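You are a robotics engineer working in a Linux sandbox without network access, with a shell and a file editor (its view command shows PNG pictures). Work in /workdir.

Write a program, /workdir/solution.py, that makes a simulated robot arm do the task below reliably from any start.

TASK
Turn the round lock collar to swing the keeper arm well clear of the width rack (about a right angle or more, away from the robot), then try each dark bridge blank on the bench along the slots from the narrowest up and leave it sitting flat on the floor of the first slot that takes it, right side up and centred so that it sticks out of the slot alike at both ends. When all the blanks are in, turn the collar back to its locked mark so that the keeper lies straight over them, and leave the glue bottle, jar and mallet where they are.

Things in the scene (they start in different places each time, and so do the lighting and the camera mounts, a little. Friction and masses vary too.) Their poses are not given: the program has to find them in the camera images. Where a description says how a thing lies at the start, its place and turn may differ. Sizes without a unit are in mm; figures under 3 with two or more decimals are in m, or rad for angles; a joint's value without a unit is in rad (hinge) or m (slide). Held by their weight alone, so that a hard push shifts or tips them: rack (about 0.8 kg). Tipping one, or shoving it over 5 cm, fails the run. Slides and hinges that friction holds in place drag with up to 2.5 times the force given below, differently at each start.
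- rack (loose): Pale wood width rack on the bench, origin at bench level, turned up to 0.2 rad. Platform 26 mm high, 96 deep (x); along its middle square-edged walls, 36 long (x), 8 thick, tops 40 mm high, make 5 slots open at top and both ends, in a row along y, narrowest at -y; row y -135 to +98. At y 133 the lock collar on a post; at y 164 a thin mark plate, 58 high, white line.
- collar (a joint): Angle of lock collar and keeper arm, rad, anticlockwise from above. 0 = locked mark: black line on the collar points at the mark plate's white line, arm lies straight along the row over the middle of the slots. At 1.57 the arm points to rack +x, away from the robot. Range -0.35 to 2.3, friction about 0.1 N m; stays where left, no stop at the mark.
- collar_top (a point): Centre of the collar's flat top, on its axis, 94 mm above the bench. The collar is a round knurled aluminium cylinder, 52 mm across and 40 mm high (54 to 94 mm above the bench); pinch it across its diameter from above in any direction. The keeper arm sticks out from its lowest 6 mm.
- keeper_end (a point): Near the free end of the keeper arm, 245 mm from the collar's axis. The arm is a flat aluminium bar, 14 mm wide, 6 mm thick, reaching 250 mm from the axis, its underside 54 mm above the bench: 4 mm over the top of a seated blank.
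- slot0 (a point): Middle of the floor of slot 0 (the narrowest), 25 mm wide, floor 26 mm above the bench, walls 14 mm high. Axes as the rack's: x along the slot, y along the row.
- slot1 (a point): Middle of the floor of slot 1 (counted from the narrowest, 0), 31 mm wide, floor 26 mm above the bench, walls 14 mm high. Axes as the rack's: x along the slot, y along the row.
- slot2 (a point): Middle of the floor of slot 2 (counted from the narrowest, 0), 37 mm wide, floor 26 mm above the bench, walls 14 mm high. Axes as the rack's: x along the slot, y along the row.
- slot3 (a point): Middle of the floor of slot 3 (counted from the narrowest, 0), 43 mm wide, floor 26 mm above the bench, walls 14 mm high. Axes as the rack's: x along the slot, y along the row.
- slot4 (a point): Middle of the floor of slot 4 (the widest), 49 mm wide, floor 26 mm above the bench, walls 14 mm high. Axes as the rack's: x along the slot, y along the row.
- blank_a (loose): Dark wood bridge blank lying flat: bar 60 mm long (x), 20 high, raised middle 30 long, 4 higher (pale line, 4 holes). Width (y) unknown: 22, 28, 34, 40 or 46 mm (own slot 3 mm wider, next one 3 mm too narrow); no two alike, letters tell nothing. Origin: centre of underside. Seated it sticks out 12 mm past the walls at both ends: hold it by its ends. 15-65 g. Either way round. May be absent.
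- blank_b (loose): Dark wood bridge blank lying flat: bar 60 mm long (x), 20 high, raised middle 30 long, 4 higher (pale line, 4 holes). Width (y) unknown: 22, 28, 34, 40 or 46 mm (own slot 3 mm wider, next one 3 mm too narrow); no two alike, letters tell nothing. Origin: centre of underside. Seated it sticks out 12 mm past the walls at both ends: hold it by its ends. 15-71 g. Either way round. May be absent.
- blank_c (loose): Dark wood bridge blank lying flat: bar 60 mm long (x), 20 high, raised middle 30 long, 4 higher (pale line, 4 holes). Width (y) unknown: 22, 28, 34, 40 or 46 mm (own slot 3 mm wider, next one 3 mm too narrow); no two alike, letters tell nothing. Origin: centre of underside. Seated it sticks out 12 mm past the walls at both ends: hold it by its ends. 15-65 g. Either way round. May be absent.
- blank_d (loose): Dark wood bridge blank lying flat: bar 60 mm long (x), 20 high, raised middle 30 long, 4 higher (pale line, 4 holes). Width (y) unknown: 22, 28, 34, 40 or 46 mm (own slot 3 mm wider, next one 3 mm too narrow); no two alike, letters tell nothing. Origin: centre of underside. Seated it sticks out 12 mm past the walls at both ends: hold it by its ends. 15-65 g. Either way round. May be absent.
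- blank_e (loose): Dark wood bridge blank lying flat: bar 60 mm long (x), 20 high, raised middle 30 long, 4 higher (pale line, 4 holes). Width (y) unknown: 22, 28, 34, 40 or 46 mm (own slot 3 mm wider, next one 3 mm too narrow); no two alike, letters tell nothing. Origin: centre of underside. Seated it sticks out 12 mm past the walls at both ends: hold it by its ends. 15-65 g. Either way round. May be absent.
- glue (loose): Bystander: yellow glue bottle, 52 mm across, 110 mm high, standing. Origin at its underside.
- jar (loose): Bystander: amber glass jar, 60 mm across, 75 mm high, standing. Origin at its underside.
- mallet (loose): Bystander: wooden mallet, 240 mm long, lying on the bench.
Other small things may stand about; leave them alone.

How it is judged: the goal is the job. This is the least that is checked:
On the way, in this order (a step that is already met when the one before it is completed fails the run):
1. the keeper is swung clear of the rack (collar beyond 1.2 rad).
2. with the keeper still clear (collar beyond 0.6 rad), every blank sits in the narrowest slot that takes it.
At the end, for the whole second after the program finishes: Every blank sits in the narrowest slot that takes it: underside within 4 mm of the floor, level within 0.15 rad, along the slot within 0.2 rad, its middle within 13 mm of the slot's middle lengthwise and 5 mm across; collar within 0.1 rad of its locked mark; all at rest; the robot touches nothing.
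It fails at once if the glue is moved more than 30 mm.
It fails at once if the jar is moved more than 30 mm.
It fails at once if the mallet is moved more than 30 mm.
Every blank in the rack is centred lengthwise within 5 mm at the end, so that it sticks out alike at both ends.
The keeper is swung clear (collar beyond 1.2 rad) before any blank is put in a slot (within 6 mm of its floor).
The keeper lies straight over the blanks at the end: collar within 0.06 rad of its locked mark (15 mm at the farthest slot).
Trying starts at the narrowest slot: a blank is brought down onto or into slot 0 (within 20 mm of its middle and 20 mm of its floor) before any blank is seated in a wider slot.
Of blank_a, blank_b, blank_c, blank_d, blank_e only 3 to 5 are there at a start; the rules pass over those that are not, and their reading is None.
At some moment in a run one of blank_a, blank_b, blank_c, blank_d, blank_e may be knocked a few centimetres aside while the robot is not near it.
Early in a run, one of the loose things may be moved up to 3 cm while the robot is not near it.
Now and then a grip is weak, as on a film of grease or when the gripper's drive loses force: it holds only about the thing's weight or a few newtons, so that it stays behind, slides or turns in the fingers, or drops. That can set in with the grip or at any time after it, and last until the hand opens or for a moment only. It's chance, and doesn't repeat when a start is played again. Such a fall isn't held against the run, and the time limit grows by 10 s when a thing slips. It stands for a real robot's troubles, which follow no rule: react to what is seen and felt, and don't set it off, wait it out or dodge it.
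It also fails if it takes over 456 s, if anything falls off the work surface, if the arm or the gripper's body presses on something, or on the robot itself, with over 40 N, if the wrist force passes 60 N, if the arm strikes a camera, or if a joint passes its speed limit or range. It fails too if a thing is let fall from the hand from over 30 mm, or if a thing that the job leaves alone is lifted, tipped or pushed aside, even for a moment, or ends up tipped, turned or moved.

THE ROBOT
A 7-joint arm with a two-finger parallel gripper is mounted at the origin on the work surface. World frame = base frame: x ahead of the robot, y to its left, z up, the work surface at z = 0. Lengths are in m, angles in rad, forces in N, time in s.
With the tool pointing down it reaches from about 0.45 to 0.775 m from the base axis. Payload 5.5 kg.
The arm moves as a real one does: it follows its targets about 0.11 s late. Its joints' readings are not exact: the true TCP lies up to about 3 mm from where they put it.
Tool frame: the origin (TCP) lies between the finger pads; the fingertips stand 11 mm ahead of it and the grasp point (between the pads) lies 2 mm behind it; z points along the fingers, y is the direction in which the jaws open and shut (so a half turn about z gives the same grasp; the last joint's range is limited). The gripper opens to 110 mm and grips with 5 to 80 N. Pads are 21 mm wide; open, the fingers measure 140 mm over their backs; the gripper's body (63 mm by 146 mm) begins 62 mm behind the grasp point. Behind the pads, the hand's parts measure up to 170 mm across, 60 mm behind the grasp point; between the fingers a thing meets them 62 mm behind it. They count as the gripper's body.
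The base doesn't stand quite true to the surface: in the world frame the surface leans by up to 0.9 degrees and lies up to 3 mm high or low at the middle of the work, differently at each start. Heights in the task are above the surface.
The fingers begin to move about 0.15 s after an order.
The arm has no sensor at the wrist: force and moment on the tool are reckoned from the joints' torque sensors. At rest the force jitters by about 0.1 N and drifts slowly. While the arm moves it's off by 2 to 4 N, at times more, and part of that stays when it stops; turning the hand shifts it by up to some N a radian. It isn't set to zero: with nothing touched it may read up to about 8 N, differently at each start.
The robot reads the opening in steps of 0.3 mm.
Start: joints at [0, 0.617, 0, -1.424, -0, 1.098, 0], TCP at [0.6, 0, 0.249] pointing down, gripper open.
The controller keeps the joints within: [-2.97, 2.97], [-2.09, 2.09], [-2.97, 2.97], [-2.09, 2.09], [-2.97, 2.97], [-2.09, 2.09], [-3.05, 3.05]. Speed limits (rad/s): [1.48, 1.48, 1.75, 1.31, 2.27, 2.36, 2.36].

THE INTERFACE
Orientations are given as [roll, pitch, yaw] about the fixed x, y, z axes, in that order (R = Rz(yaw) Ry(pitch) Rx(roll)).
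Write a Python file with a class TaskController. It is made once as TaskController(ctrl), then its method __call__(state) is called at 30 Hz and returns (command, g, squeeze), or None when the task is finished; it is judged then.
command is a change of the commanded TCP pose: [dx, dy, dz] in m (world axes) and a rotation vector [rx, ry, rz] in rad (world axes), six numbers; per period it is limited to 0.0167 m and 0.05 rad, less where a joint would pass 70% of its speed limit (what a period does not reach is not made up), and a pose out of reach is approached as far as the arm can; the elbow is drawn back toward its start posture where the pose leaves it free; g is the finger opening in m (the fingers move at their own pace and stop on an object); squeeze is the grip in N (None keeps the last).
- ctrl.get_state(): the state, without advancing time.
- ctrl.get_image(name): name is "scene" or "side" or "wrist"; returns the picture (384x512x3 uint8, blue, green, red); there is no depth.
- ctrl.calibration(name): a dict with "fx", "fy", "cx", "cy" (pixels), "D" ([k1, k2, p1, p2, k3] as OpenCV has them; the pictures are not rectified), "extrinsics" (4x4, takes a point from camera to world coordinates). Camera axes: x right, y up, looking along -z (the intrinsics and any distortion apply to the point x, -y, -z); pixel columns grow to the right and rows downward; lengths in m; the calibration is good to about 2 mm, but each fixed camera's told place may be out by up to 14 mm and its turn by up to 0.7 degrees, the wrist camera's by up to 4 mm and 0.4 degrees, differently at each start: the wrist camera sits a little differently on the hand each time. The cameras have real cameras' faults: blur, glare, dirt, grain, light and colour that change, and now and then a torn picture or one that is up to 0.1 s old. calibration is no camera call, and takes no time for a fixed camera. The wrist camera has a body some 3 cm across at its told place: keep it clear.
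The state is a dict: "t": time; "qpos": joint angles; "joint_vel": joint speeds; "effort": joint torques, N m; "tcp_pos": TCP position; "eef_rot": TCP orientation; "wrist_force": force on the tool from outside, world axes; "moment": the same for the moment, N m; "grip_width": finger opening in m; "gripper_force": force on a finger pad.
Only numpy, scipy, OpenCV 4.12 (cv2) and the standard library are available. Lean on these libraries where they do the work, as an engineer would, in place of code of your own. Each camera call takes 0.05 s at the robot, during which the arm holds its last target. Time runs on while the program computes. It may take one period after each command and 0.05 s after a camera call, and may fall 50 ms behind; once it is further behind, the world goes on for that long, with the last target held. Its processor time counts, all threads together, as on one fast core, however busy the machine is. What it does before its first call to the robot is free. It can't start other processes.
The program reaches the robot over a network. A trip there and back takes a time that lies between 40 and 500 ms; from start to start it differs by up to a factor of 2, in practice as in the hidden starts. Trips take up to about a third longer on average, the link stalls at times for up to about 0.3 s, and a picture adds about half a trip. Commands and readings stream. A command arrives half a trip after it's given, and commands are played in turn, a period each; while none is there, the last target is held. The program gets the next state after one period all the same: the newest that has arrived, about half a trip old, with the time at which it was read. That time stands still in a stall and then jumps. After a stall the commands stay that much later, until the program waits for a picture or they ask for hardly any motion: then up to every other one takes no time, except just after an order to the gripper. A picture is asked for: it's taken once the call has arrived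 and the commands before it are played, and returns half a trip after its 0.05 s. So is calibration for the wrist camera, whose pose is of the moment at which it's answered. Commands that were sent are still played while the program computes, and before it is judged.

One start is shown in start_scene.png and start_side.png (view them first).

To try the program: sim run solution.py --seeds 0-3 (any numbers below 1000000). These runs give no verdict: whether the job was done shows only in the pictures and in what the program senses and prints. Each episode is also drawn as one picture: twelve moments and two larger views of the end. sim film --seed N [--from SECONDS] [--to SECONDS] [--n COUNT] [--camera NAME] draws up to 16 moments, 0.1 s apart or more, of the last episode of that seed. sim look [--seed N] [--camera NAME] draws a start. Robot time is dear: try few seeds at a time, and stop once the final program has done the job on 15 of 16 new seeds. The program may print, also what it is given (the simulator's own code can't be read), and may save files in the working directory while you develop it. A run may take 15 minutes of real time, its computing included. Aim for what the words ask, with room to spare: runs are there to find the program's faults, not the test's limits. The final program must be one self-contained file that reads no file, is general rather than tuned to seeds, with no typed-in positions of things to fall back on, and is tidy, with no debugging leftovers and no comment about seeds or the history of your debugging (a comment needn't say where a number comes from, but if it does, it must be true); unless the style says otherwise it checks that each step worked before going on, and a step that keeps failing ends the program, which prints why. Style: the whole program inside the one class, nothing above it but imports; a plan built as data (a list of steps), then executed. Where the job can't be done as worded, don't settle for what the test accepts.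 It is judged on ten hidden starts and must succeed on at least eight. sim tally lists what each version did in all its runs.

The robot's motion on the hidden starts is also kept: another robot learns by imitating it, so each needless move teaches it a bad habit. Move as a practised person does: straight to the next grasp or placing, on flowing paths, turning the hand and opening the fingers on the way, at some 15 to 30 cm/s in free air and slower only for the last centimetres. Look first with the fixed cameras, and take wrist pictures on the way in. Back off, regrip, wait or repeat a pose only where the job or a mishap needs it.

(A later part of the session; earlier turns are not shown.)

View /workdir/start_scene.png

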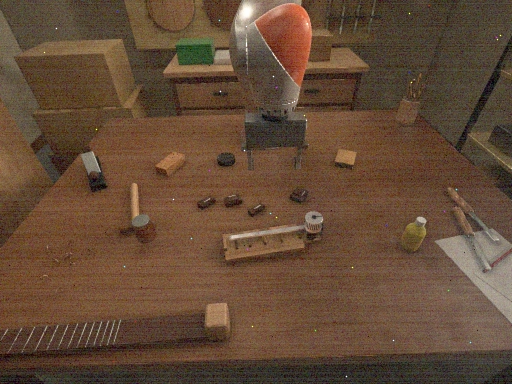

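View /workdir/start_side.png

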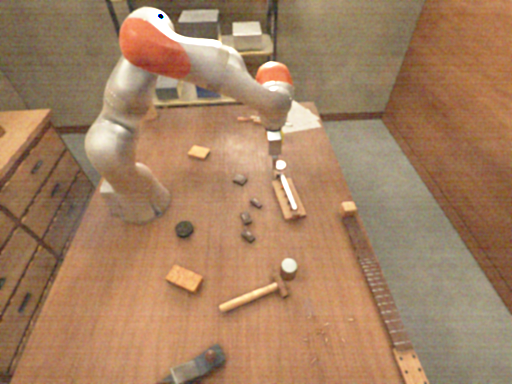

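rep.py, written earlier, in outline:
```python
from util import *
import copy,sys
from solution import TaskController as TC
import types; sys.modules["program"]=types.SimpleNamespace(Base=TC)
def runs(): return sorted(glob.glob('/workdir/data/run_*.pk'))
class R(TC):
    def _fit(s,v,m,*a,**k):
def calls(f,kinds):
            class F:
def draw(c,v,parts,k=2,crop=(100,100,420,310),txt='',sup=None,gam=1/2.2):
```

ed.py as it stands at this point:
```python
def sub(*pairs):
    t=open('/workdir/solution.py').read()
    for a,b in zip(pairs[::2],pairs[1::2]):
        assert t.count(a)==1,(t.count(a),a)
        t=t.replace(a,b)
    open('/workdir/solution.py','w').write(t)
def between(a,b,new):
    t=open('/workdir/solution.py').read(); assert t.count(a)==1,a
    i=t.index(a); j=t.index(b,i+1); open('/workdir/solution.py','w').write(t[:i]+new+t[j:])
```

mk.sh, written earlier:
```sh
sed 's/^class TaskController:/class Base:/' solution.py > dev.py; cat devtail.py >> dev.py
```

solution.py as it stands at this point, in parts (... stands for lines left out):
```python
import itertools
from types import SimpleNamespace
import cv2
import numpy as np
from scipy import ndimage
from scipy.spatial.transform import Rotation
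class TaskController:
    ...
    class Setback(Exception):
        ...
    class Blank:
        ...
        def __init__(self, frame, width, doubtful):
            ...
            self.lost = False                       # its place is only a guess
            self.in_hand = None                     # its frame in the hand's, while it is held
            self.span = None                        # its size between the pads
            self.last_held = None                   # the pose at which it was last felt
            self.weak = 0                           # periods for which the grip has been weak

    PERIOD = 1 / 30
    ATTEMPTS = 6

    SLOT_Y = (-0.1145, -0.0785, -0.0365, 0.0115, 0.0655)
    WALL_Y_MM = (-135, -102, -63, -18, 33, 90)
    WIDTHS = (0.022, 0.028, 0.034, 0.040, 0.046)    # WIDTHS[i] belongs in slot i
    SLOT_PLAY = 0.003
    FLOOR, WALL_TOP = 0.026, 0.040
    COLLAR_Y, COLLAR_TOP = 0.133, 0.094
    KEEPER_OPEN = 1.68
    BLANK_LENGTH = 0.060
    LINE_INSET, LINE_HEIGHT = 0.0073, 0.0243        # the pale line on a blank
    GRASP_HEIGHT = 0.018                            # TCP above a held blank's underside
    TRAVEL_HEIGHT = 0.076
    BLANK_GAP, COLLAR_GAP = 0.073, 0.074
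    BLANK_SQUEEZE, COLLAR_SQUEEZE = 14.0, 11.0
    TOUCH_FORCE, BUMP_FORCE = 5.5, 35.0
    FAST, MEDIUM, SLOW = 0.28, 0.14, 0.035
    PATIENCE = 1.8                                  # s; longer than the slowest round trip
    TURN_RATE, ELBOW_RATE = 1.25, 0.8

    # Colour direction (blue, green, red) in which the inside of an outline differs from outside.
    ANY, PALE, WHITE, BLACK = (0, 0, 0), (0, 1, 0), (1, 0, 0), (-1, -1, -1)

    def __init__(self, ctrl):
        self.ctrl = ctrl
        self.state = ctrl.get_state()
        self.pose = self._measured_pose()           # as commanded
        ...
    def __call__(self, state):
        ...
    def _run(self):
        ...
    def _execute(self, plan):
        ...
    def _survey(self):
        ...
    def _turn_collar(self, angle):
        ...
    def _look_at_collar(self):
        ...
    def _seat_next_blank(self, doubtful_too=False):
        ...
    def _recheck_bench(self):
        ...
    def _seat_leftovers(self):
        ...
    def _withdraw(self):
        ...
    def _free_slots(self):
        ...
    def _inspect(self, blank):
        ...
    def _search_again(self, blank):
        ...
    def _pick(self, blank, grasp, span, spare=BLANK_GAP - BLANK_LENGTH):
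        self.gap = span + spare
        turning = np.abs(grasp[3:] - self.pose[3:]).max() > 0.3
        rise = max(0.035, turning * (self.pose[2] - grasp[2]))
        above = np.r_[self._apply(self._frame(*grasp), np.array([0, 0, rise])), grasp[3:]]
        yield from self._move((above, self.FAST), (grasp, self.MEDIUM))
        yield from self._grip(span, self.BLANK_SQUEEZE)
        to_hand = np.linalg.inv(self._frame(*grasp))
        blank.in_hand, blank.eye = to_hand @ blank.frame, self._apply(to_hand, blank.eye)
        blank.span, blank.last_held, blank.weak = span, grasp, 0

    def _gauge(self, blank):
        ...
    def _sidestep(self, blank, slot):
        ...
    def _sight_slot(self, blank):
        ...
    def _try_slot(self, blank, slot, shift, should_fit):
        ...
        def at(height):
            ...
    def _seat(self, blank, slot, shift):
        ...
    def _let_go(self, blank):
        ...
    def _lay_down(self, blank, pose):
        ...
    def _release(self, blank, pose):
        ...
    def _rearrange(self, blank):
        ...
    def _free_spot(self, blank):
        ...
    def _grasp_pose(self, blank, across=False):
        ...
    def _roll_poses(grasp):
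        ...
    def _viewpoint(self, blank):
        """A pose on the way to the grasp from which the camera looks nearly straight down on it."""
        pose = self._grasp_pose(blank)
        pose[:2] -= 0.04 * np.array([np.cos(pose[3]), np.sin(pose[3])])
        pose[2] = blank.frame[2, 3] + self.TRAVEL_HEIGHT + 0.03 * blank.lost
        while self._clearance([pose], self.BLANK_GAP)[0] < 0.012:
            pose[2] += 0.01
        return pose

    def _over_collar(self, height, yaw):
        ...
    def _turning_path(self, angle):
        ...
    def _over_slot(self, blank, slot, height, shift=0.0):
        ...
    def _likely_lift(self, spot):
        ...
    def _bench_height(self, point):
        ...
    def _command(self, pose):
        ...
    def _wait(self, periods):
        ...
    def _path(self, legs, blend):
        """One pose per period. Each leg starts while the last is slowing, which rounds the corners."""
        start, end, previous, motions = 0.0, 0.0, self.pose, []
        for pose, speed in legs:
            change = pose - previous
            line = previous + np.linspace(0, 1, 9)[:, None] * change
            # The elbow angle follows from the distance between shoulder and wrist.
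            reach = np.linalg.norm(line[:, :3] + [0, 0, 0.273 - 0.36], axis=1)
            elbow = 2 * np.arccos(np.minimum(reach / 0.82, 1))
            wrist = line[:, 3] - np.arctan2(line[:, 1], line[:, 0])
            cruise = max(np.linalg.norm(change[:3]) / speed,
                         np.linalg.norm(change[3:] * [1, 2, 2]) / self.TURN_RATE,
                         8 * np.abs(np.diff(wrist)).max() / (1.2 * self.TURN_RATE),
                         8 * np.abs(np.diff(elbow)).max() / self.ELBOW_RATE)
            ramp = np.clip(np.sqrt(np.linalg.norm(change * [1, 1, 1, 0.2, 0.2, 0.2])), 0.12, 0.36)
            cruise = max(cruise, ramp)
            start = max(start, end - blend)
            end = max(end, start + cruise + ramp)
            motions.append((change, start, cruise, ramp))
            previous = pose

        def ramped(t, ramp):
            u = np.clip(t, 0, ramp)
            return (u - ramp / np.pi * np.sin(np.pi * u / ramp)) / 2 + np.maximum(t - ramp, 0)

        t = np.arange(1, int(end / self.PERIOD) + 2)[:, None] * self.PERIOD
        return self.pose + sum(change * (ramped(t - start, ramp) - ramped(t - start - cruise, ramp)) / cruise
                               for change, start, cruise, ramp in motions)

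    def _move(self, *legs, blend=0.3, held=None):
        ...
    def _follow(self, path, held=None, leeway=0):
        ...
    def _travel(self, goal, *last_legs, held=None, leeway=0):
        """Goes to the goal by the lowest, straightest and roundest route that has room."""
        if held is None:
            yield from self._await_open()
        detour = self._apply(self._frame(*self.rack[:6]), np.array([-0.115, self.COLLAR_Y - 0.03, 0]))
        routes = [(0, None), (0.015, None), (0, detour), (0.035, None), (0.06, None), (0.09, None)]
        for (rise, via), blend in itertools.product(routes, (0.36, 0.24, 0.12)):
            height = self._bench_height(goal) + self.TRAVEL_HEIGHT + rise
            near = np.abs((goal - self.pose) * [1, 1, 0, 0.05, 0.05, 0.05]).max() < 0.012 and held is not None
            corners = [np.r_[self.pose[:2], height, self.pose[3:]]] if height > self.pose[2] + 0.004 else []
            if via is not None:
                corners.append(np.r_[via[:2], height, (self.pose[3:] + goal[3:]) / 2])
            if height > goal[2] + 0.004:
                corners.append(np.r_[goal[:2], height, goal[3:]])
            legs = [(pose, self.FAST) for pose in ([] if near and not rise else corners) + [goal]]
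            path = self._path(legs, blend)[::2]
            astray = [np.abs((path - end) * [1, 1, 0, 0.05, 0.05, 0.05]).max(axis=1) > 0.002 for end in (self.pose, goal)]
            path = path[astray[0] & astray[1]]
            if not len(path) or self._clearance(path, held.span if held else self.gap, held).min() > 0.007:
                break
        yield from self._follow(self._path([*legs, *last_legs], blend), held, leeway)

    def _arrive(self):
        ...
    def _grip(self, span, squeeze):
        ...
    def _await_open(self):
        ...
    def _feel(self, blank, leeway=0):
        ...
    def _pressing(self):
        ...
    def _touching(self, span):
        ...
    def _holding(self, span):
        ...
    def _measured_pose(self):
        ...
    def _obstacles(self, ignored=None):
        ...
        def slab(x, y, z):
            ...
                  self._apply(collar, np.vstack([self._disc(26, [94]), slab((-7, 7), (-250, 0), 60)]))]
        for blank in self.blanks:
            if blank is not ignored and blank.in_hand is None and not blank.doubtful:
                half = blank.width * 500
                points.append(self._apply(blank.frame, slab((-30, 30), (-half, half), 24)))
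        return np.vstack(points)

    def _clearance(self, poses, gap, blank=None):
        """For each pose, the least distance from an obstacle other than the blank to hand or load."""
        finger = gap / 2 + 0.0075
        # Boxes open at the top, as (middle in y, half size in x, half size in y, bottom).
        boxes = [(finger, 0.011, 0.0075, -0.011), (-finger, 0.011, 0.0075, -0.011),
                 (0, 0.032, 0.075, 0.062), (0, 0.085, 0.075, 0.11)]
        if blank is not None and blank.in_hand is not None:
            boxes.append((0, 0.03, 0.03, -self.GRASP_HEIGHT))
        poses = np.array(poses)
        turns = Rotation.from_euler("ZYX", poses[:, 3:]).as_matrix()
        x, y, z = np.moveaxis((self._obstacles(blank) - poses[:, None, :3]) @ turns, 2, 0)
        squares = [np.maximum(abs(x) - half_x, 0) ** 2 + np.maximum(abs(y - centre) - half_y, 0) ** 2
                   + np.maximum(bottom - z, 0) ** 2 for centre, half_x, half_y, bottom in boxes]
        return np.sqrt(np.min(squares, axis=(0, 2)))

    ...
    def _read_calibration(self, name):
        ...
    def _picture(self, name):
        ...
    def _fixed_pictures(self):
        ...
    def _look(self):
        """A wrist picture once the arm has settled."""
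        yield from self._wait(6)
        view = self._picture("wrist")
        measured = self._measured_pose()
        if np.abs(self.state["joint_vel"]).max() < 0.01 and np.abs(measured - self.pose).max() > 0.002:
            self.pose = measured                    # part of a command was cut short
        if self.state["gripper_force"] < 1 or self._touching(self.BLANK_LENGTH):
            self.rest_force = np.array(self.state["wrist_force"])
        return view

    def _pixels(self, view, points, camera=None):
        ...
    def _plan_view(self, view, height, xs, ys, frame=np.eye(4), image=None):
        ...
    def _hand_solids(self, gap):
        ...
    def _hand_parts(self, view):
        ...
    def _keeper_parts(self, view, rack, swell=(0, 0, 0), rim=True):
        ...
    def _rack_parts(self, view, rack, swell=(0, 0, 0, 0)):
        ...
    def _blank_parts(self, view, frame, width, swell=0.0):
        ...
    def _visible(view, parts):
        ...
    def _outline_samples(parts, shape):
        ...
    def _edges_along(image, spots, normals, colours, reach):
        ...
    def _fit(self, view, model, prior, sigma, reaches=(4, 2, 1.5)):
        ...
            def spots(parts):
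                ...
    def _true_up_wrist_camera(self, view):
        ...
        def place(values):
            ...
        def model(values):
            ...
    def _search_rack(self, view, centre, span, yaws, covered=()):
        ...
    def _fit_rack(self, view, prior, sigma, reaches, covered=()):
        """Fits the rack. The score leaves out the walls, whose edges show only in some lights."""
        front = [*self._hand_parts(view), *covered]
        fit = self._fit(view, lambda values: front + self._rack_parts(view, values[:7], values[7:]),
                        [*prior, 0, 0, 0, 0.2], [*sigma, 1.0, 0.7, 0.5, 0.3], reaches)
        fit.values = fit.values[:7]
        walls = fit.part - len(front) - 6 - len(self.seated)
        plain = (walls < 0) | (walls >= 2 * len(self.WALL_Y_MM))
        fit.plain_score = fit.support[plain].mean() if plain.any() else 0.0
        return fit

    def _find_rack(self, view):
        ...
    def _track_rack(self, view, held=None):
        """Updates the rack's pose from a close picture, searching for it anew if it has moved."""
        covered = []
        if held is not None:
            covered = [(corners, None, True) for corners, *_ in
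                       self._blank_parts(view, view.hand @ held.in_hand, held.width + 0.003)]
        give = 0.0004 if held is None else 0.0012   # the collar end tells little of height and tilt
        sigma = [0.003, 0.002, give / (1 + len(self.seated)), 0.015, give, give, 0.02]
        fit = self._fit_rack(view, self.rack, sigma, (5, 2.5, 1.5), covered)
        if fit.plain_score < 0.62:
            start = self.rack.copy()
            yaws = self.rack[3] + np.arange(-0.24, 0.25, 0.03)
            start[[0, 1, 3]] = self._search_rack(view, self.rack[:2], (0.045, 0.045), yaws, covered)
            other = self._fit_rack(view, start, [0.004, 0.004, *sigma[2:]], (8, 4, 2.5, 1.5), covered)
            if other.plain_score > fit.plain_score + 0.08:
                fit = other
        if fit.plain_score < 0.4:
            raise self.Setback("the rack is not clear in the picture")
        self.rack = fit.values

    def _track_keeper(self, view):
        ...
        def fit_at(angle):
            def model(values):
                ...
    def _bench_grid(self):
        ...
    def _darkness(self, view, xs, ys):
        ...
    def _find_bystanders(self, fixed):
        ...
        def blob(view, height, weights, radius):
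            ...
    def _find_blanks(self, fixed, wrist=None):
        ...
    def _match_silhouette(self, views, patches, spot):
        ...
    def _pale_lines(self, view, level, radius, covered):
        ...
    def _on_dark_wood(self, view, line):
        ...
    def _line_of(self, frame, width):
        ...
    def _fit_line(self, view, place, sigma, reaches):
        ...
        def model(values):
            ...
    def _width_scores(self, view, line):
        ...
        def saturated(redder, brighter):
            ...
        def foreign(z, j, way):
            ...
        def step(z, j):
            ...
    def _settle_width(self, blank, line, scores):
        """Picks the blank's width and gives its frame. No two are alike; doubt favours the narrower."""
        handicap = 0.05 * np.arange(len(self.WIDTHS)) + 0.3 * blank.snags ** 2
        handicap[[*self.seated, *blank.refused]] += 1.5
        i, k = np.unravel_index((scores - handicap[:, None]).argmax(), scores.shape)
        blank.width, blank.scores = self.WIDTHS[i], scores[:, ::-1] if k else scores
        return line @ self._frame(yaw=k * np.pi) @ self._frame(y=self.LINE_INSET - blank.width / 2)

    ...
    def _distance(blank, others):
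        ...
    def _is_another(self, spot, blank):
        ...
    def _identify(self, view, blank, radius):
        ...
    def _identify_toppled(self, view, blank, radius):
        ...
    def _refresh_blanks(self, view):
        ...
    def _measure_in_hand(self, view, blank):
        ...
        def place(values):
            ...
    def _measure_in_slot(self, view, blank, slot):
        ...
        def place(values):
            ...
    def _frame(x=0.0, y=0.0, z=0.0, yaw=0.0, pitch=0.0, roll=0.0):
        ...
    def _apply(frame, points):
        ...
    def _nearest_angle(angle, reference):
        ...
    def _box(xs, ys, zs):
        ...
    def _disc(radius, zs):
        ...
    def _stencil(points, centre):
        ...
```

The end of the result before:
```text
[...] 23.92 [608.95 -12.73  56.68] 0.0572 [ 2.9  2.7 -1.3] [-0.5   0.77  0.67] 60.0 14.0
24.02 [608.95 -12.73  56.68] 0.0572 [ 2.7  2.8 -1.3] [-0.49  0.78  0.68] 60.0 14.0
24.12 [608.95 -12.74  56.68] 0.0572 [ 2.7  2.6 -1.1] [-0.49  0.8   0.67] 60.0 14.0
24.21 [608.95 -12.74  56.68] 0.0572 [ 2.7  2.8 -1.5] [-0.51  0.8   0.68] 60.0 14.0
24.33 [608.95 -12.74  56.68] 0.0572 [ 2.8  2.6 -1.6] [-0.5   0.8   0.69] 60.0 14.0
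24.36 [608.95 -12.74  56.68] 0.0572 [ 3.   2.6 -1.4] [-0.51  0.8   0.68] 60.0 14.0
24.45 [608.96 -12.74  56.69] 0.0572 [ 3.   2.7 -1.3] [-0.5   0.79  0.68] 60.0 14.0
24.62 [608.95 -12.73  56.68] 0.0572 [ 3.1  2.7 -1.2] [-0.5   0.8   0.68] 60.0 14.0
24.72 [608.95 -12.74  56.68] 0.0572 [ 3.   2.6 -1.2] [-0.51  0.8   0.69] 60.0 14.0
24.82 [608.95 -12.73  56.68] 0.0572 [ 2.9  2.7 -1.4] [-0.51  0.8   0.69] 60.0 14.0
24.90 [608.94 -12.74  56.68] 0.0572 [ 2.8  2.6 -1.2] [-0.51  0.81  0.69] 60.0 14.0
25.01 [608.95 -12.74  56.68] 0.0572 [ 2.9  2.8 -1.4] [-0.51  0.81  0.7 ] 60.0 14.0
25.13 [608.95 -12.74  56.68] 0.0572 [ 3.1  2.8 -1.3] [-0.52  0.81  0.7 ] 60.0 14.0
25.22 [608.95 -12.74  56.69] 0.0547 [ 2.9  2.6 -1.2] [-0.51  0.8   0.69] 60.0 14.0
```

```bash
cd /workdir && cat > t25.py <<'E'
from rep import *
R=[]
for f in sorted(glob.glob('r3/*.pk'))+runs():
    rec,log,cams=pickle.load(open(f,'rb')); T=np.array([s['t'] for s,_,_ in log])
    for r in rec[3:]:
        if r['name']!='wrist': continue
        s=r['state']; i=np.searchsorted(T,s['t']-1e-6)-1
        R.append((np.abs(s['joint_vel']).max()*1e3,*(s['tcp_pos']-log[i][1][:3])*1e3,np.hypot(*s['tcp_pos'][:2]),s['qpos'][3],s['gripper_force'],s['grip_width']*1e3))
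R=np.array(R); print(np.percentile(R[:,0],[50,75,90,99,100])); e=np.linalg.norm(R[:,1:4],axis=1); fr=(R[:,6]<1)|(R[:,7]>57); print(np.percentile(e[fr],[25,50,75,90,99])); print(R[fr][np.argsort(-e[fr])[:30]])
E
python3 t25.py
```

```text
[ 2.28  4.75  8.86 21.19 43.02]
[0.1  0.14 0.18 0.22 0.25]
[[11.84 -1.67 -0.25 -0.35  0.61 -1.47 13.99 59.99]
 [ 3.09  0.02  0.03 -0.26  0.61 -1.46  0.   73.1 ]
 [ 2.75 -0.   -0.13 -0.22  0.66 -1.28  0.   72.82]
 [ 7.8   0.   -0.09  0.24  0.64 -1.36 13.99 59.99]
 [ 3.11 -0.   -0.12 -0.22  0.71 -1.06  0.   72.82]
 [ 1.02 -0.02 -0.08 -0.23  0.67 -1.24  0.   73.1 ]
 [ 4.28 -0.   -0.06  0.23  0.61 -1.45 13.99 59.99]
 [ 1.03 -0.02 -0.01  0.24  0.61 -1.46  7.33 59.99]
 [ 1.66 -0.01 -0.09 -0.22  0.66 -1.28  0.   73.1 ]
 [ 1.66 -0.01 -0.07 -0.23  0.68 -1.2   0.   72.82]
 [ 0.6   0.01 -0.08 -0.22  0.64 -1.35  0.   72.82]
 [ 2.16 -0.02 -0.06 -0.23  0.69 -1.13  0.   72.82]
 [ 0.93 -0.01 -0.07 -0.22  0.58 -1.56  0.   73.1 ]
 [12.81 -0.17  0.07  0.15  0.68 -1.17 14.   59.99]
 [ 2.85 -0.02 -0.01  0.23  0.64 -1.34 13.99 59.99]
 [ 9.91 -0.02 -0.    0.23  0.62 -1.41 13.99 59.99]
 [ 3.12 -0.05 -0.07  0.22  0.7  -1.09 14.   59.99]
 [ 4.97 -0.01  0.05  0.22  0.67 -1.21 13.97 59.99]
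 [ 2.58 -0.02 -0.04  0.22  0.7  -1.12 13.99 59.99]
 [ 1.56 -0.02  0.    0.23  0.59 -1.52 13.99 59.99]
 [ 6.11 -0.01  0.02  0.23  0.6  -1.5  13.99 59.99]
 [ 4.48 -0.04 -0.06  0.22  0.7  -1.12 13.98 59.99]
 [ 7.6  -0.    0.03  0.22  0.65 -1.33 13.99 59.99]
 [ 1.67 -0.   -0.01  0.22  0.67 -1.21 14.   59.99]
 [ 2.2  -0.05 -0.06  0.21  0.63 -1.38 14.   59.99]
 [ 1.22 -0.02 -0.01  0.22  0.7  -1.09 13.99 59.99]
 [ 2.37 -0.01 -0.    0.22  0.7  -1.09 14.   59.99]
 [ 7.27  0.   -0.08  0.21  0.64 -1.35 14.   59.99]
 [ 0.77 -0.    0.03  0.22  0.7  -1.11 14.   59.99]
 [14.03 -0.01 -0.03  0.22  0.59 -1.54 13.98 59.99]]
```

```bash
cd /workdir && cat > e.py <<'E'
from ed import *
sub("""        if np.abs(self.state["joint_vel"]).max() < 0.01 and np.abs(measured - self.pose).max() > 0.002:
            self.pose = measured                    # part of a command was cut short
        if self.state["gripper_force"] < 1 or self._touching(self.BLANK_LENGTH):
            self.rest_force = np.array(self.state["wrist_force"])
""","""        free = self.state["gripper_force"] < 1 or self._touching(self.BLANK_LENGTH)
        astray = np.abs((measured - self.pose) * [1, 1, 1, 0.2, 0.2, 0.2]).max()
        if np.abs(self.state["joint_vel"]).max() < 0.03 and astray > (0.0003 if free else 0.002):
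            self.pose = measured                    # part of a command was cut short
        if free:
            self.rest_force = np.array(self.state["wrist_force"])
""",
"to_hand = np.linalg.inv(self._frame(*grasp))","to_hand = np.linalg.inv(self._frame(*self._measured_pose()))",
"handicap = 0.05 * np","handicap = 0.18 * np",
"0.3 * blank.snags ** 2","0.45 * blank.snags ** 2",
"    ATTEMPTS = 6","    ATTEMPTS = 8",
"""        pose[2] = blank.frame[2, 3] + self.TRAVEL_HEIGHT + 0.03 * blank.lost
""","""        pose[:2] *= max(1, (self.INNER_REACH + 0.003) / np.hypot(*pose[:2]))
        pose[2] = blank.frame[2, 3] + self.TRAVEL_HEIGHT + 0.03 * blank.lost
""",
"    TURN_RATE, ELBOW_RATE = 1.25, 0.8\n","    TURN_RATE, ELBOW_RATE = 1.25, 0.8\n    INNER_REACH = 0.42                              # nearer the base the elbow meets its limit\n",
"""        return self.pose + sum(change * (ramped(t - start, ramp) - ramped(t - start - cruise, ramp)) / cruise
                               for change, start, cruise, ramp in motions)
""","""        path = self.pose + sum(change * (ramped(t - start, ramp) - ramped(t - start - cruise, ramp)) / cruise
                               for change, start, cruise, ramp in motions)
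        radii = np.hypot(*path[:, :2].T)
        path[:, :2] *= np.maximum(1, min(self.INNER_REACH, radii[0], radii[-1]) / radii)[:, None]
        return path
""")
E
python3 e.py; sh mk.sh; mv data/run_* r3/; sim run dev.py --seeds 12,20-23| grep -v "rack d"
```

```text
seed 12: ran (56.63 s, 0.89 s of it while the program computed)
  peaks (forces smoothed over 0.04 s; joint_speed as a share of its limit): {'wrist_N': 23.9, 'joint_speed': 0.55}
  printed:
      4.6   keeper -0.059 [-0.5 -0.7]
      8.3   keeper 1.676 [-0.9  0.3]
     11.6 identify True [0.44   0.0665 0.0005] 0.022 -> 0.022 0.0 (2.83, 1.05)
     15.1   in hand True 0.022 [  0.    0.  -18.1] [ -0.    0.  -18.6] (4.01, 1.2)
     16.0   try 0 0.0 True True [-0.3]
     17.2   in slot 0 [ 0.1 -0.4] fz 1.3
     19.5 identify True [ 0.4595  0.2864 -0.0005] 0.022 -> 0.046 0.0 (2.38, 1.15)
     23.0   in hand True 0.046 [ -0.   -0.  -18.1] [ -0.    0.1 -18.9] (3.3, 1.52)
     23.8   try 1 0.0025 False False [20.1]
     25.1   try 2 0.0 False False [22.6]
     26.5   try 3 0.0 False False [23.2]
     28.1   try 4 0.0 True True [1.1]
     29.5   in slot 4 [ 0.1 -0.4] fz 2.4
     31.7 identify True [0.4761 0.1433 0.0001] 0.028 -> 0.028 0.0 (2.98, 1.08)
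     34.9   in hand True 0.028 [  0.  -0. -18.] [ -0.    0.1 -18.6] (4.09, 1.46)
     35.8   try 1 0.0 True True [2.4]
     37.2   in slot 1 [-0.1 -0.2] fz 2.8
     39.6 identify True [ 0.5836 -0.2251  0.0015] 0.04 -> 0.04 0.0 (2.77, 0.72)
     43.1   in hand True 0.04 [  0.  -0. -18.] [ -0.1   0.1 -16.8] (3.65, 0.83)
     44.0   try 2 0.0 False False [20.8]
     45.5   try 3 0.0 True True [1.2]
     46.6   in slot 3 [0.  0.4] fz 1.8
     49.6   keeper 1.682 [-0.4 -0.1]
     53.3   keeper 0.01 [ 0.  -0.6]
    done: slots [0, 1, 3, 4] filled, collar at -0.006 rad
    saved data/run_1799224145.16.pk
seed 20: ran (63.69 s, 0.98 s of it while the program computed)
  peaks (forces smoothed over 0.04 s; joint_speed as a share of its limit): {'wrist_N': 27.57, 'joint_speed': 0.55}
  printed:
      4.2   keeper -0.097 [-0.1 -0.2]
      8.1   keeper 1.684 [ 0.  -0.3]
     10.6 identify True [ 0.4421  0.1911 -0.001 ] 0.022 -> 0.022 0.0 (2.7, 0.85)
     14.6   in hand True 0.022 [  0.  -0. -18.] [ -0.    0.  -18.6] (3.88, 1.38)
     15.6   try 0 0.0 True True [1.6]
     16.8   in slot 0 [-0.2  0.2] fz 1.3
     19.3 identify True [ 0.4032 -0.1809  0.0032] 0.028 -> 0.034 0.0 (2.62, 0.74)
     22.9   in hand True 0.034 [  0.1  -0.  -18.1] [ -0.4   0.1 -20.2] (3.77, 1.25)
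     23.8   try 1 0.0 False False [21.4]
     25.4   try 2 0.0 True True [-0.5]
     26.8   in slot 2 [-0.1  0.6] fz 1.0
     28.7 identify True [0.4578 0.0307 0.0009] 0.028 -> 0.028 0.0 (2.82, 1.03)
     32.2   in hand True 0.028 [  0.  -0. -18.] [ -0.    0.2 -18.7] (3.82, 1.21)
     33.1   try 1 0.0 True True [-0.7]
     34.4   in slot 1 [-0.2 -0.2] fz 0.3
     37.4 identify True [ 0.3703  0.2676 -0.0014] 0.034 -> 0.046 0.0 (2.59, 1.03)
     38.6 identify True [ 0.37    0.2672 -0.0016] 0.046 -> 0.046 0.0 (2.18, 1.0)
     42.5   in hand True 0.046 [ -0.1   0.  -18.1] [ -0.    0.1 -19.4] (3.2, 1.3)
     43.4   try 3 0.0 False False [25.4]
     45.0   try 4 0.0 True True [2.8]
     46.1   in slot 4 [ 0.1 -0.4] fz 2.3
     48.9 identify True [ 0.4543 -0.3278  0.0042] 0.04 -> 0.04 0.0 (2.38, 0.77)
     52.9   in hand True 0.04 [  0.    0.  -18.1] [  0.    0.  -19.1] (3.63, 1.25)
     53.9   try 3 0.0 True True [-1.2]
     55.1   in slot 3 [-0.2  0.3] fz -0.2
     56.7   keeper 1.69 [ 0.  -0.3]
     60.5   keeper 0.007 [-0.2 -0.4]
    done: slots [0, 1, 2, 3, 4] filled, collar at -0.009 rad
    saved data/run_1799224152.03.pk
seed 21: ran (38.64 s, 0.88 s of it while the program computed)
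  peaks (forces smoothed over 0.04 s; joint_speed as a share of its limit): {'wrist_N': 23.09, 'joint_speed': 0.57}
  printed:
      3.8   keeper 0.062 [-0.  -0.3]
      7.2   keeper 1.676 [-0.2  0.2]
      9.8 identify True [0.3971 0.2544 0.0015] 0.022 -> 0.028 0.0 (2.25, 0.88)
     13.4   in hand True 0.028 [  0.1   0.  -18.1] [ -0.2   0.  -17.8] (3.37, 1.12)
     14.1   try 0 0.0 False False [22.3]
     15.4   try 1 0.0 True True [-0.1]
     16.5   in slot 1 [-0.3 -0.2] fz 1.3
     18.1 identify True [ 0.4219 -0.0333  0.0022] 0.028 -> 0.022 0.0 (2.15, 0.71)
     20.7   in hand True 0.022 [ -0.   -0.  -18.1] [ -0.3  -0.2 -17.3] (3.37, 0.98)
     21.6   try 0 0.0 True True [1.3]
     22.6   in slot 0 [-0.2  0.2] fz 0.4
     24.6 identify True [ 0.541  -0.1631  0.0023] 0.028 -> 0.034 0.0 (2.34, 0.5)
     27.6   in hand True 0.034 [ -0.   -0.  -18.1] [ -0.3  -0.  -17.5] (3.6, 0.95)
     28.5   try 2 0.0 True True [-0.1]
     29.6   in slot 2 [-0.1 -0.2] fz 0.9
     32.1   keeper 1.689 [ 0.  -0.3]
     35.6   keeper 0.015 [-0.1 -0.1]
    done: slots [0, 1, 2] filled, collar at 0.001 rad
    saved data/run_1799224138.10.pk
seed 22: ran (76.87 s, 0.95 s of it while the program computed)
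  peaks (forces smoothed over 0.04 s; joint_speed as a share of its limit): {'wrist_N': 28.07, 'joint_speed': 0.56}
  printed:
      5.1   keeper -0.193 [ 0.2 -0.5]
      9.2   keeper 1.683 [-0.4  0.1]
     13.0 identify True [ 0.4478 -0.1402 -0.0001] 0.022 -> 0.046 0.0 (1.85, 0.81)
     17.1   in hand True 0.046 [  0.   -0.  -18.1] [ -0.2   0.5 -18.5] (2.82, 1.28)
     17.9   try 0 0.0 False False [23.1]
     19.4   try 1 0.0 False False [24.3]
     20.9   try 2 0.0 False False [24.7]
     22.5   try 3 0.0 False False [24.7]
     24.3   try 4 0.0 True True [0.2]
     25.6   in slot 4 [-0.7  0.1] fz 1.0
     27.9 identify True [ 0.5529  0.2517 -0.0022] 0.022 -> 0.022 0.0 (2.42, 0.69)
    31.1 s, seat blank 2: the blank has slipped out of the fingers
     33.4 identify True [ 0.5519  0.251  -0.0022] 0.022 -> 0.022 0.0 (2.27, 0.56)
     37.5   in hand True 0.022 [ -0.   -0.  -18.1] [ -0.4   0.3 -17.9] (3.66, 1.18)
     38.6   try 0 0.0 True True [-0.5]
     39.9   in slot 0 [-0.7 -0.1] fz -0.9
     42.6 identify True [ 0.4905 -0.304  -0.0001] 0.028 -> 0.028 0.0 (2.19, 0.89)
     46.5   in hand True 0.028 [  0.   -0.  -18.1] [ -0.1   0.4 -18.1] (3.1, 1.16)
     47.6   try 1 0.0 True True [-0.1]
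     48.9   in slot 1 [-0.7 -0.1] fz 1.0
     51.5 identify True [ 0.4672  0.1675 -0.0018] 0.034 -> 0.04 0.0 (2.2, 0.85)
     55.5   in hand True 0.04 [  0.1  -0.  -18.1] [ -0.3   0.2 -18. ] (3.06, 1.08)
     56.4   try 2 0.0 False False [23.9]
     58.0   try 3 0.0 True True [-0.3]
     59.3   in slot 3 [-0.7  0.3] fz 0.2
     61.5 identify True [ 0.5534  0.0073 -0.0015] 0.034 -> 0.034 0.0 (2.27, 0.99)
     64.9   in hand True 0.034 [  0.   -0.  -18.1] [ -0.3   0.2 -18.3] (3.0, 1.15)
     66.0   try 2 0.0 True True [0.3]
     67.3   in slot 2 [-0.8  0.2] fz 2.2
     69.3   keeper 1.696 [ 0.6 -0.2]
     73.3   keeper 0.001 [ 0.5 -0.6]
    done: slots [0, 1, 2, 3, 4] filled, collar at -0.008 rad
    saved data/run_1799224163.30.pk
seed 23: ran (57.38 s, 1.02 s of it while the program computed)
  peaks (forces smoothed over 0.04 s; joint_speed as a share of its limit): {'wrist_N': 22.99, 'joint_speed': 0.56}
  printed:
      4.0   keeper 0.23 [ 0.4 -0.2]
      7.5   keeper 1.682 [-0.4  0.2]
     10.8 identify True [ 0.5297 -0.0984  0.0032] 0.022 -> 0.028 0.0 (2.16, 0.43)
     14.8   in hand True 0.028 [  0.    0.  -18.1] [ -0.4   0.2 -18.3] (3.39, 0.98)
     15.5   try 0 0.0 False False [17.7]
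     16.9   try 1 0.0 True True [-0.0]
     18.1   in slot 1 [-0.4  1.1] fz 0.9
     20.8 identify True [0.5279 0.3649 0.0043] 0.022 -> 0.022 0.0 (2.32, 1.1)
     24.9   in hand True 0.022 [  0.  -0. -18.] [ -0.6   0.3 -21.4] (3.39, 1.27)
     25.8   try 0 0.0 True True [1.6]
     27.0   in slot 0 [-0.2 -0.7] fz 1.6
     28.8 identify True [0.4991 0.0508 0.0033] 0.034 -> 0.034 0.0 (2.27, 0.82)
     31.8   in hand True 0.034 [ -0.  -0. -18.] [ -0.5   0.2 -19. ] (3.18, 1.04)
     32.8   try 2 0.0 True True [0.8]
     33.9   in slot 2 [-0.2 -0.4] fz 1.5
     35.9 identify True [ 0.5187 -0.1975  0.0024] 0.034 -> 0.04 0.0 (2.15, 0.51)
     39.1   in hand True 0.04 [ -0.   -0.  -18.1] [ -0.5   0.1 -17.2] (2.92, 0.69)
     40.0   try 3 0.0 True True [0.3]
     41.4   in slot 3 [-0.3  1. ] fz 1.1
     43.5 identify True [ 0.4044 -0.1483  0.0025] 0.046 -> 0.046 0.0 (2.01, 0.69)
     47.2   in hand True 0.046 [ -0.    0.  -18.1] [ -0.4   0.1 -17.6] (2.77, 0.92)
     48.1   try 4 0.0 True True [1.4]
     49.2   in slot 4 [-0.5  0.8] fz 2.0
     50.5   keeper 1.69 [ 0.3 -0.3]
     54.0   keeper 0.009 [ 0.4 -0.7]
    done: slots [0, 1, 2, 3, 4] filled, collar at -0.007 rad
    saved data/run_1799224174.92.pk
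seed 12 drawn, picture: /workdir/pics/film_63_12.png
seed 20 drawn, picture: /workdir/pics/film_63_20.png
seed 21 drawn, picture: /workdir/pics/film_63_21.png
seed 22 drawn, picture: /workdir/pics/film_63_22.png
seed 23 drawn, picture: /workdir/pics/film_63_23.png
5 run
```

```bash
cd /workdir && cat > t26.py <<'E'
from rep import *
rng=np.random.default_rng(0); E=[]
for f in (sorted(glob.glob('r3/*.pk'))+runs())[-16:]:
    rec,log,cams=pickle.load(open(f,'rb')); n=0
    for c,v,w,a,t in calls(f,('rack',)):
        n+=1
        if n>2: break
        r0=c.rack.copy(); c._track_rack(v,*a); r=c.rack.copy()
        for k in range(4):
            an=rng.uniform(0,6.28); d=rng.uniform(.008,.03); c.rack=r0+[d*np.cos(an),d*np.sin(an),0,rng.normal()*.04,0,0,0]
            try: c._track_rack(v,*a); e=(c.rack-r)*1e3
            except c.Setback: e=np.full(7,999)
            E.append((n,d*1e3,*e[[0,1,2,3,6]]))
    P=np.array([p for _,p,_ in log]); c.blanks=[]; by=c.bystanders
    o=[]
    for pts in (by[:24],by[24:48],by[48:]):
        c._obstacles=lambda b=None:pts; o.append(c._clearance(P[::3],.073).min()*1e3 if len(pts) else 999)
    print(f[-13:],np.round(o))
E=np.array(E); e=np.hypot(E[:,2],E[:,3]); print(len(E)); print(E[np.argsort(-e)[:15]])
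E
python3 t26.py
```

```text
9223565.52.pk [111. 140.  42.]
9223565.61.pk [  7. 150.  33.]
9223566.24.pk [ 44. 274.  99.]
9223852.78.pk [44. 73. 98.]
9223866.58.pk [62. 62. 65.]
9223891.23.pk [134.  98. 106.]
9223990.64.pk [ 33.  37. 113.]
9224006.75.pk [44. 73. 83.]
9224032.91.pk [137.   8.  75.]
9224044.38.pk [ 49. 105.  72.]
9224047.26.pk [190.  77. 120.]
9224138.10.pk [ 25. 109. 268.]
9224145.16.pk [44. 73. 98.]
9224152.03.pk [91. 87. 77.]
9224163.30.pk [91. 56. 56.]
9224174.92.pk [ 70.  64. 193.]
128
[[  2.    27.82   4.31 -72.42   0.46   0.03   0.  ]
 [  2.    29.93  -8.45 -62.91   0.16   0.41   0.  ]
 [  2.    13.     7.09 -50.61   0.94  -0.26   0.  ]
 [  2.    15.43   7.1  -50.59   0.89   0.02   0.  ]
 [  2.    29.1   -4.81 -50.33  -0.33  -1.24   0.  ]
 [  2.    21.07  -4.8  -50.32  -0.4   -1.36   0.  ]
 [  2.    23.32   3.21 -50.17  -1.59   0.05   0.  ]
 [  2.    19.52  -5.33 -39.24   0.7   -0.57   0.  ]
 [  2.    14.57   5.36  38.49  -1.58  -0.05   0.  ]
 [  2.    19.91   5.73  38.41  -1.37  -1.08   0.  ]
 [  2.    26.99  -3.8   38.55  -2.67  -0.82   0.  ]
 [  2.    22.75  -3.79  38.55  -2.7   -0.9    0.  ]
 [  2.    27.44   0.15  38.49  -4.02   1.26   0.  ]
 [  2.    28.08   6.79  37.18  -2.45   2.05   0.  ]
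 [  2.    16.69   6.82  37.17  -2.45   1.51   0.  ]]
```

```bash
cd /workdir && cat > t27.py <<'E'
from rep import *
import time
def scan(c,v,held,dys):
    cov=[(p,None,True) for p,*_ in c._blank_parts(v,v.hand@held.in_hand,held.width+.003)]
    front=c._hand_parts(v)+cov; out=[]
    for dy in dys:
        r=c.rack.copy(); r[:3]+=dy*c._frame(*c.rack[:6])[:3,1]
        parts=front+c._rack_parts(v,r,(0,0,0,.2)); e=c._outline_samples(parts,(384,512)); uv=np.vstack([p[0] for p in parts]); P=uv[e[:,0].astype(int)]*(1-e[:,2:3])+uv[e[:,1].astype(int)]*e[:,2:3]
        off,st=c._edges_along(v.image,P,e[:,3:5],e[:,5:8],2); tot=(st*np.exp(-.5*(off/2)**2)).sum(1); sup=tot/(tot+.15)
        w=e[:,8]-len(front)-6-len(c.seated); wall=(w>=0)&(w<12); out.append(sup[wall].mean())
    return np.array(out)
dys=np.arange(-36,37,2)/1e3; R=[]
for f in (sorted(glob.glob('r3/*.pk'))+runs()):
    n=0
    for c,v,w,a,t in calls(f,('rack',)):
        if not a: continue
        n+=1
        if n>2: break
        c._track_rack(v,*a); t0=time.time(); s=scan(c,v,a[0],dys); far=abs(dys)>.0045
        R.append((n,s[18],s[far].max(),dys[far][s[far].argmax()]*1e3,np.median(s),time.time()-t0))
R=np.array(R); print(R[np.argsort(R[:,1]-R[:,2])][:15]); print(np.percentile(R,[0,10,50,90,100],axis=0))
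E
python3 t27.py
```

```text
[[  2.     0.64   0.63  36.     0.37   0.14]
 [  2.     0.61   0.56  32.     0.24   0.15]
 [  2.     0.69   0.61  32.     0.32   0.14]
 [  2.     0.71   0.62  36.     0.28   0.14]
 [  1.     0.48   0.37 -12.     0.19   0.15]
 [  1.     0.62   0.48 -14.     0.29   0.15]
 [  2.     0.71   0.56  32.     0.33   0.14]
 [  2.     0.66   0.5   32.     0.31   0.14]
 [  1.     0.66   0.49 -12.     0.36   0.15]
 [  1.     0.66   0.48 -12.     0.3    0.15]
 [  2.     0.59   0.41 -14.     0.21   0.15]
 [  1.     0.6    0.41 -12.     0.21   0.15]
 [  1.     0.61   0.42  36.     0.26   0.15]
 [  1.     0.65   0.45 -14.     0.31   0.16]
 [  1.     0.64   0.43 -12.     0.3    0.15]]
[[  1.     0.48   0.32 -20.     0.19   0.14]
 [  1.     0.61   0.36 -14.     0.23   0.14]
 [  1.     0.67   0.42 -12.     0.27   0.15]
 [  2.     0.71   0.52  36.     0.31   0.15]
 [  2.     0.74   0.63  36.     0.37   0.16]]
```

```bash
cd /workdir && cat > e.py <<'E'
from ed import *
between("        fit = self._fit_rack(view, self.rack, sigma, (5, 2.5, 1.5), covered)","        if fit.plain_score < 0.4:",'''
        def refit(start):
            return self._fit_rack(view, start, [0.004, 0.004, *sigma[2:]], (8, 4, 2.5, 1.5), covered)

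        fit = self._fit_rack(view, self.rack, sigma, (5, 2.5, 1.5), covered)
        if fit.plain_score < 0.62:
            start = self.rack.copy()
            yaws = self.rack[3] + np.arange(-0.24, 0.25, 0.03)
            start[[0, 1, 3]] = self._search_rack(view, self.rack[:2], (0.045, 0.045), yaws, covered)
            other = refit(start)
            if other.plain_score > fit.plain_score + 0.08:
                fit = other
        row = np.r_[self._frame(*fit.values[:6])[:3, 1], 0, 0, 0, 0]
        slid = (fit.values - self.rack) @ row
        if held is not None and (fit.wall_score < 0.6 or abs(slid) > 0.004):
            # Over a slot only the walls tell where the rack lies along its row.
            other = max((refit(fit.values + (shift - slid) * row) for shift in np.linspace(-0.03, 0.03, 9)),
                        key=lambda one: one.wall_score + one.plain_score)
            if other.wall_score > fit.wall_score + 0.06 or abs(slid) > 0.034:
                fit = other
''')
sub("""        fit.plain_score = fit.support[plain].mean() if plain.any() else 0.0
""","""        fit.plain_score, fit.wall_score = [fit.support[some].sum() / max(some.sum(), 1) for some in (plain, ~plain)]
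""",
'"""Fits the rack. The score leaves out the walls, whose edges show only in some lights."""','"""Fits the rack. The walls, whose edges show well only in some lights, are scored apart."""',
"    def _clearance(self, poses, gap, blank=None):","    def _clearance(self, poses, gap, blank=None, points=None):",
"""        x, y, z = np.moveaxis((self._obstacles(blank) - poses""","""        points = self._obstacles(blank) if points is None else points
        x, y, z = np.moveaxis((points - poses""",
"""        routes = [(0, None)""","""        gap = held.span if held else self.gap
        tall = self.bystanders[self.bystanders[:, 2] > 0.05]
        berth = min(0.035, *self._clearance([self.pose, goal], gap, held, tall)) - 0.004
        routes = [(0, None)""",
"""            if not len(path) or self._clearance(path, held.span if held else self.gap, held).min() > 0.007:
""","""            if not len(path) or (self._clearance(path, gap, held).min() > 0.007
                                 and self._clearance(path, gap, held, tall).min() > berth):
""")
E
python3 e.py; python3 t26.py | tail -17
```

```text
9224174.92.pk [ 70.  64. 193.]
128
[[ 2.   12.37 -0.47  0.24  0.38  6.4   0.  ]
 [ 2.   17.08  0.08 -0.01 -0.45 -0.33  0.  ]
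 [ 1.   12.13  0.02  0.06  0.04 -0.01  0.1 ]
 [ 2.    8.74 -0.05 -0.04  0.38  0.04  0.  ]
 [ 1.    8.22 -0.01 -0.06 -0.05 -0.15  0.05]
 [ 2.   16.7   0.06 -0.01 -0.29 -0.3   0.  ]
 [ 2.   29.75  0.06 -0.   -0.38 -0.05  0.  ]
 [ 2.   17.3  -0.03 -0.04  0.2  -0.05  0.  ]
 [ 2.   25.58  0.03  0.04 -0.19  0.03  0.  ]
 [ 2.   24.58  0.04  0.03 -0.27 -0.07  0.  ]
 [ 2.   13.64  0.04  0.03 -0.28 -0.04  0.  ]
 [ 2.   21.84  0.05  0.01 -0.22 -0.22  0.  ]
 [ 2.   27.    0.03  0.03 -0.21  0.01  0.  ]
 [ 2.   16.61  0.03  0.03 -0.22  0.01  0.  ]
 [ 2.   12.34 -0.04  0.01  0.29  0.12  0.  ]]
```

```bash
cd /workdir && cat > t28.py <<'E'
from rep import *
rec,log,cams=pickle.load(open(sys.argv[1],'rb'))
T=np.array([s['t'] for s,_,_ in log]); X=np.array([s['tcp_pos'] for s,_,_ in log]); T,i=np.unique(T,return_index=True); X=X[i]; G=np.array([s['grip_width'] for s,_,_ in log])[i]; Q=np.array([s['qpos'][0]-s['qpos'][6] for s,_,_ in log])[i]
V=np.r_[0,np.linalg.norm(np.diff(X,axis=0),axis=1)/np.diff(T)]
im=np.full((1000,1800,3),255,np.uint8); k=1750/T[-1]
def pl(y,y0,sc,col): cv2.polylines(im,[np.c_[T*k+20,y0-y*sc].astype(np.int32)],0,col,1,cv2.LINE_AA); cv2.line(im,(0,y0),(1800,y0),(200,200,200))
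pl(V,200,500,(0,0,200)); pl(X[:,2],400,800,(200,0,0)); pl(G,400,800,(0,150,0)); pl(Q,560,50,(0,0,0))
cv2.polylines(im,[np.c_[900-X[:,1]*1100,1400-X[:,0]*1100].astype(np.int32)],0,(0,0,0),1,cv2.LINE_AA)
cv2.imwrite('m.png',im); print((V<.003).mean(), np.diff(T)[V[1:]<.003].sum(),T[-1])
E
python3 t28.py data/run_1799224152.03.pk
```

View /workdir/m.png

```text
0.37526959022286127 22.375000000000007 62.0583
```

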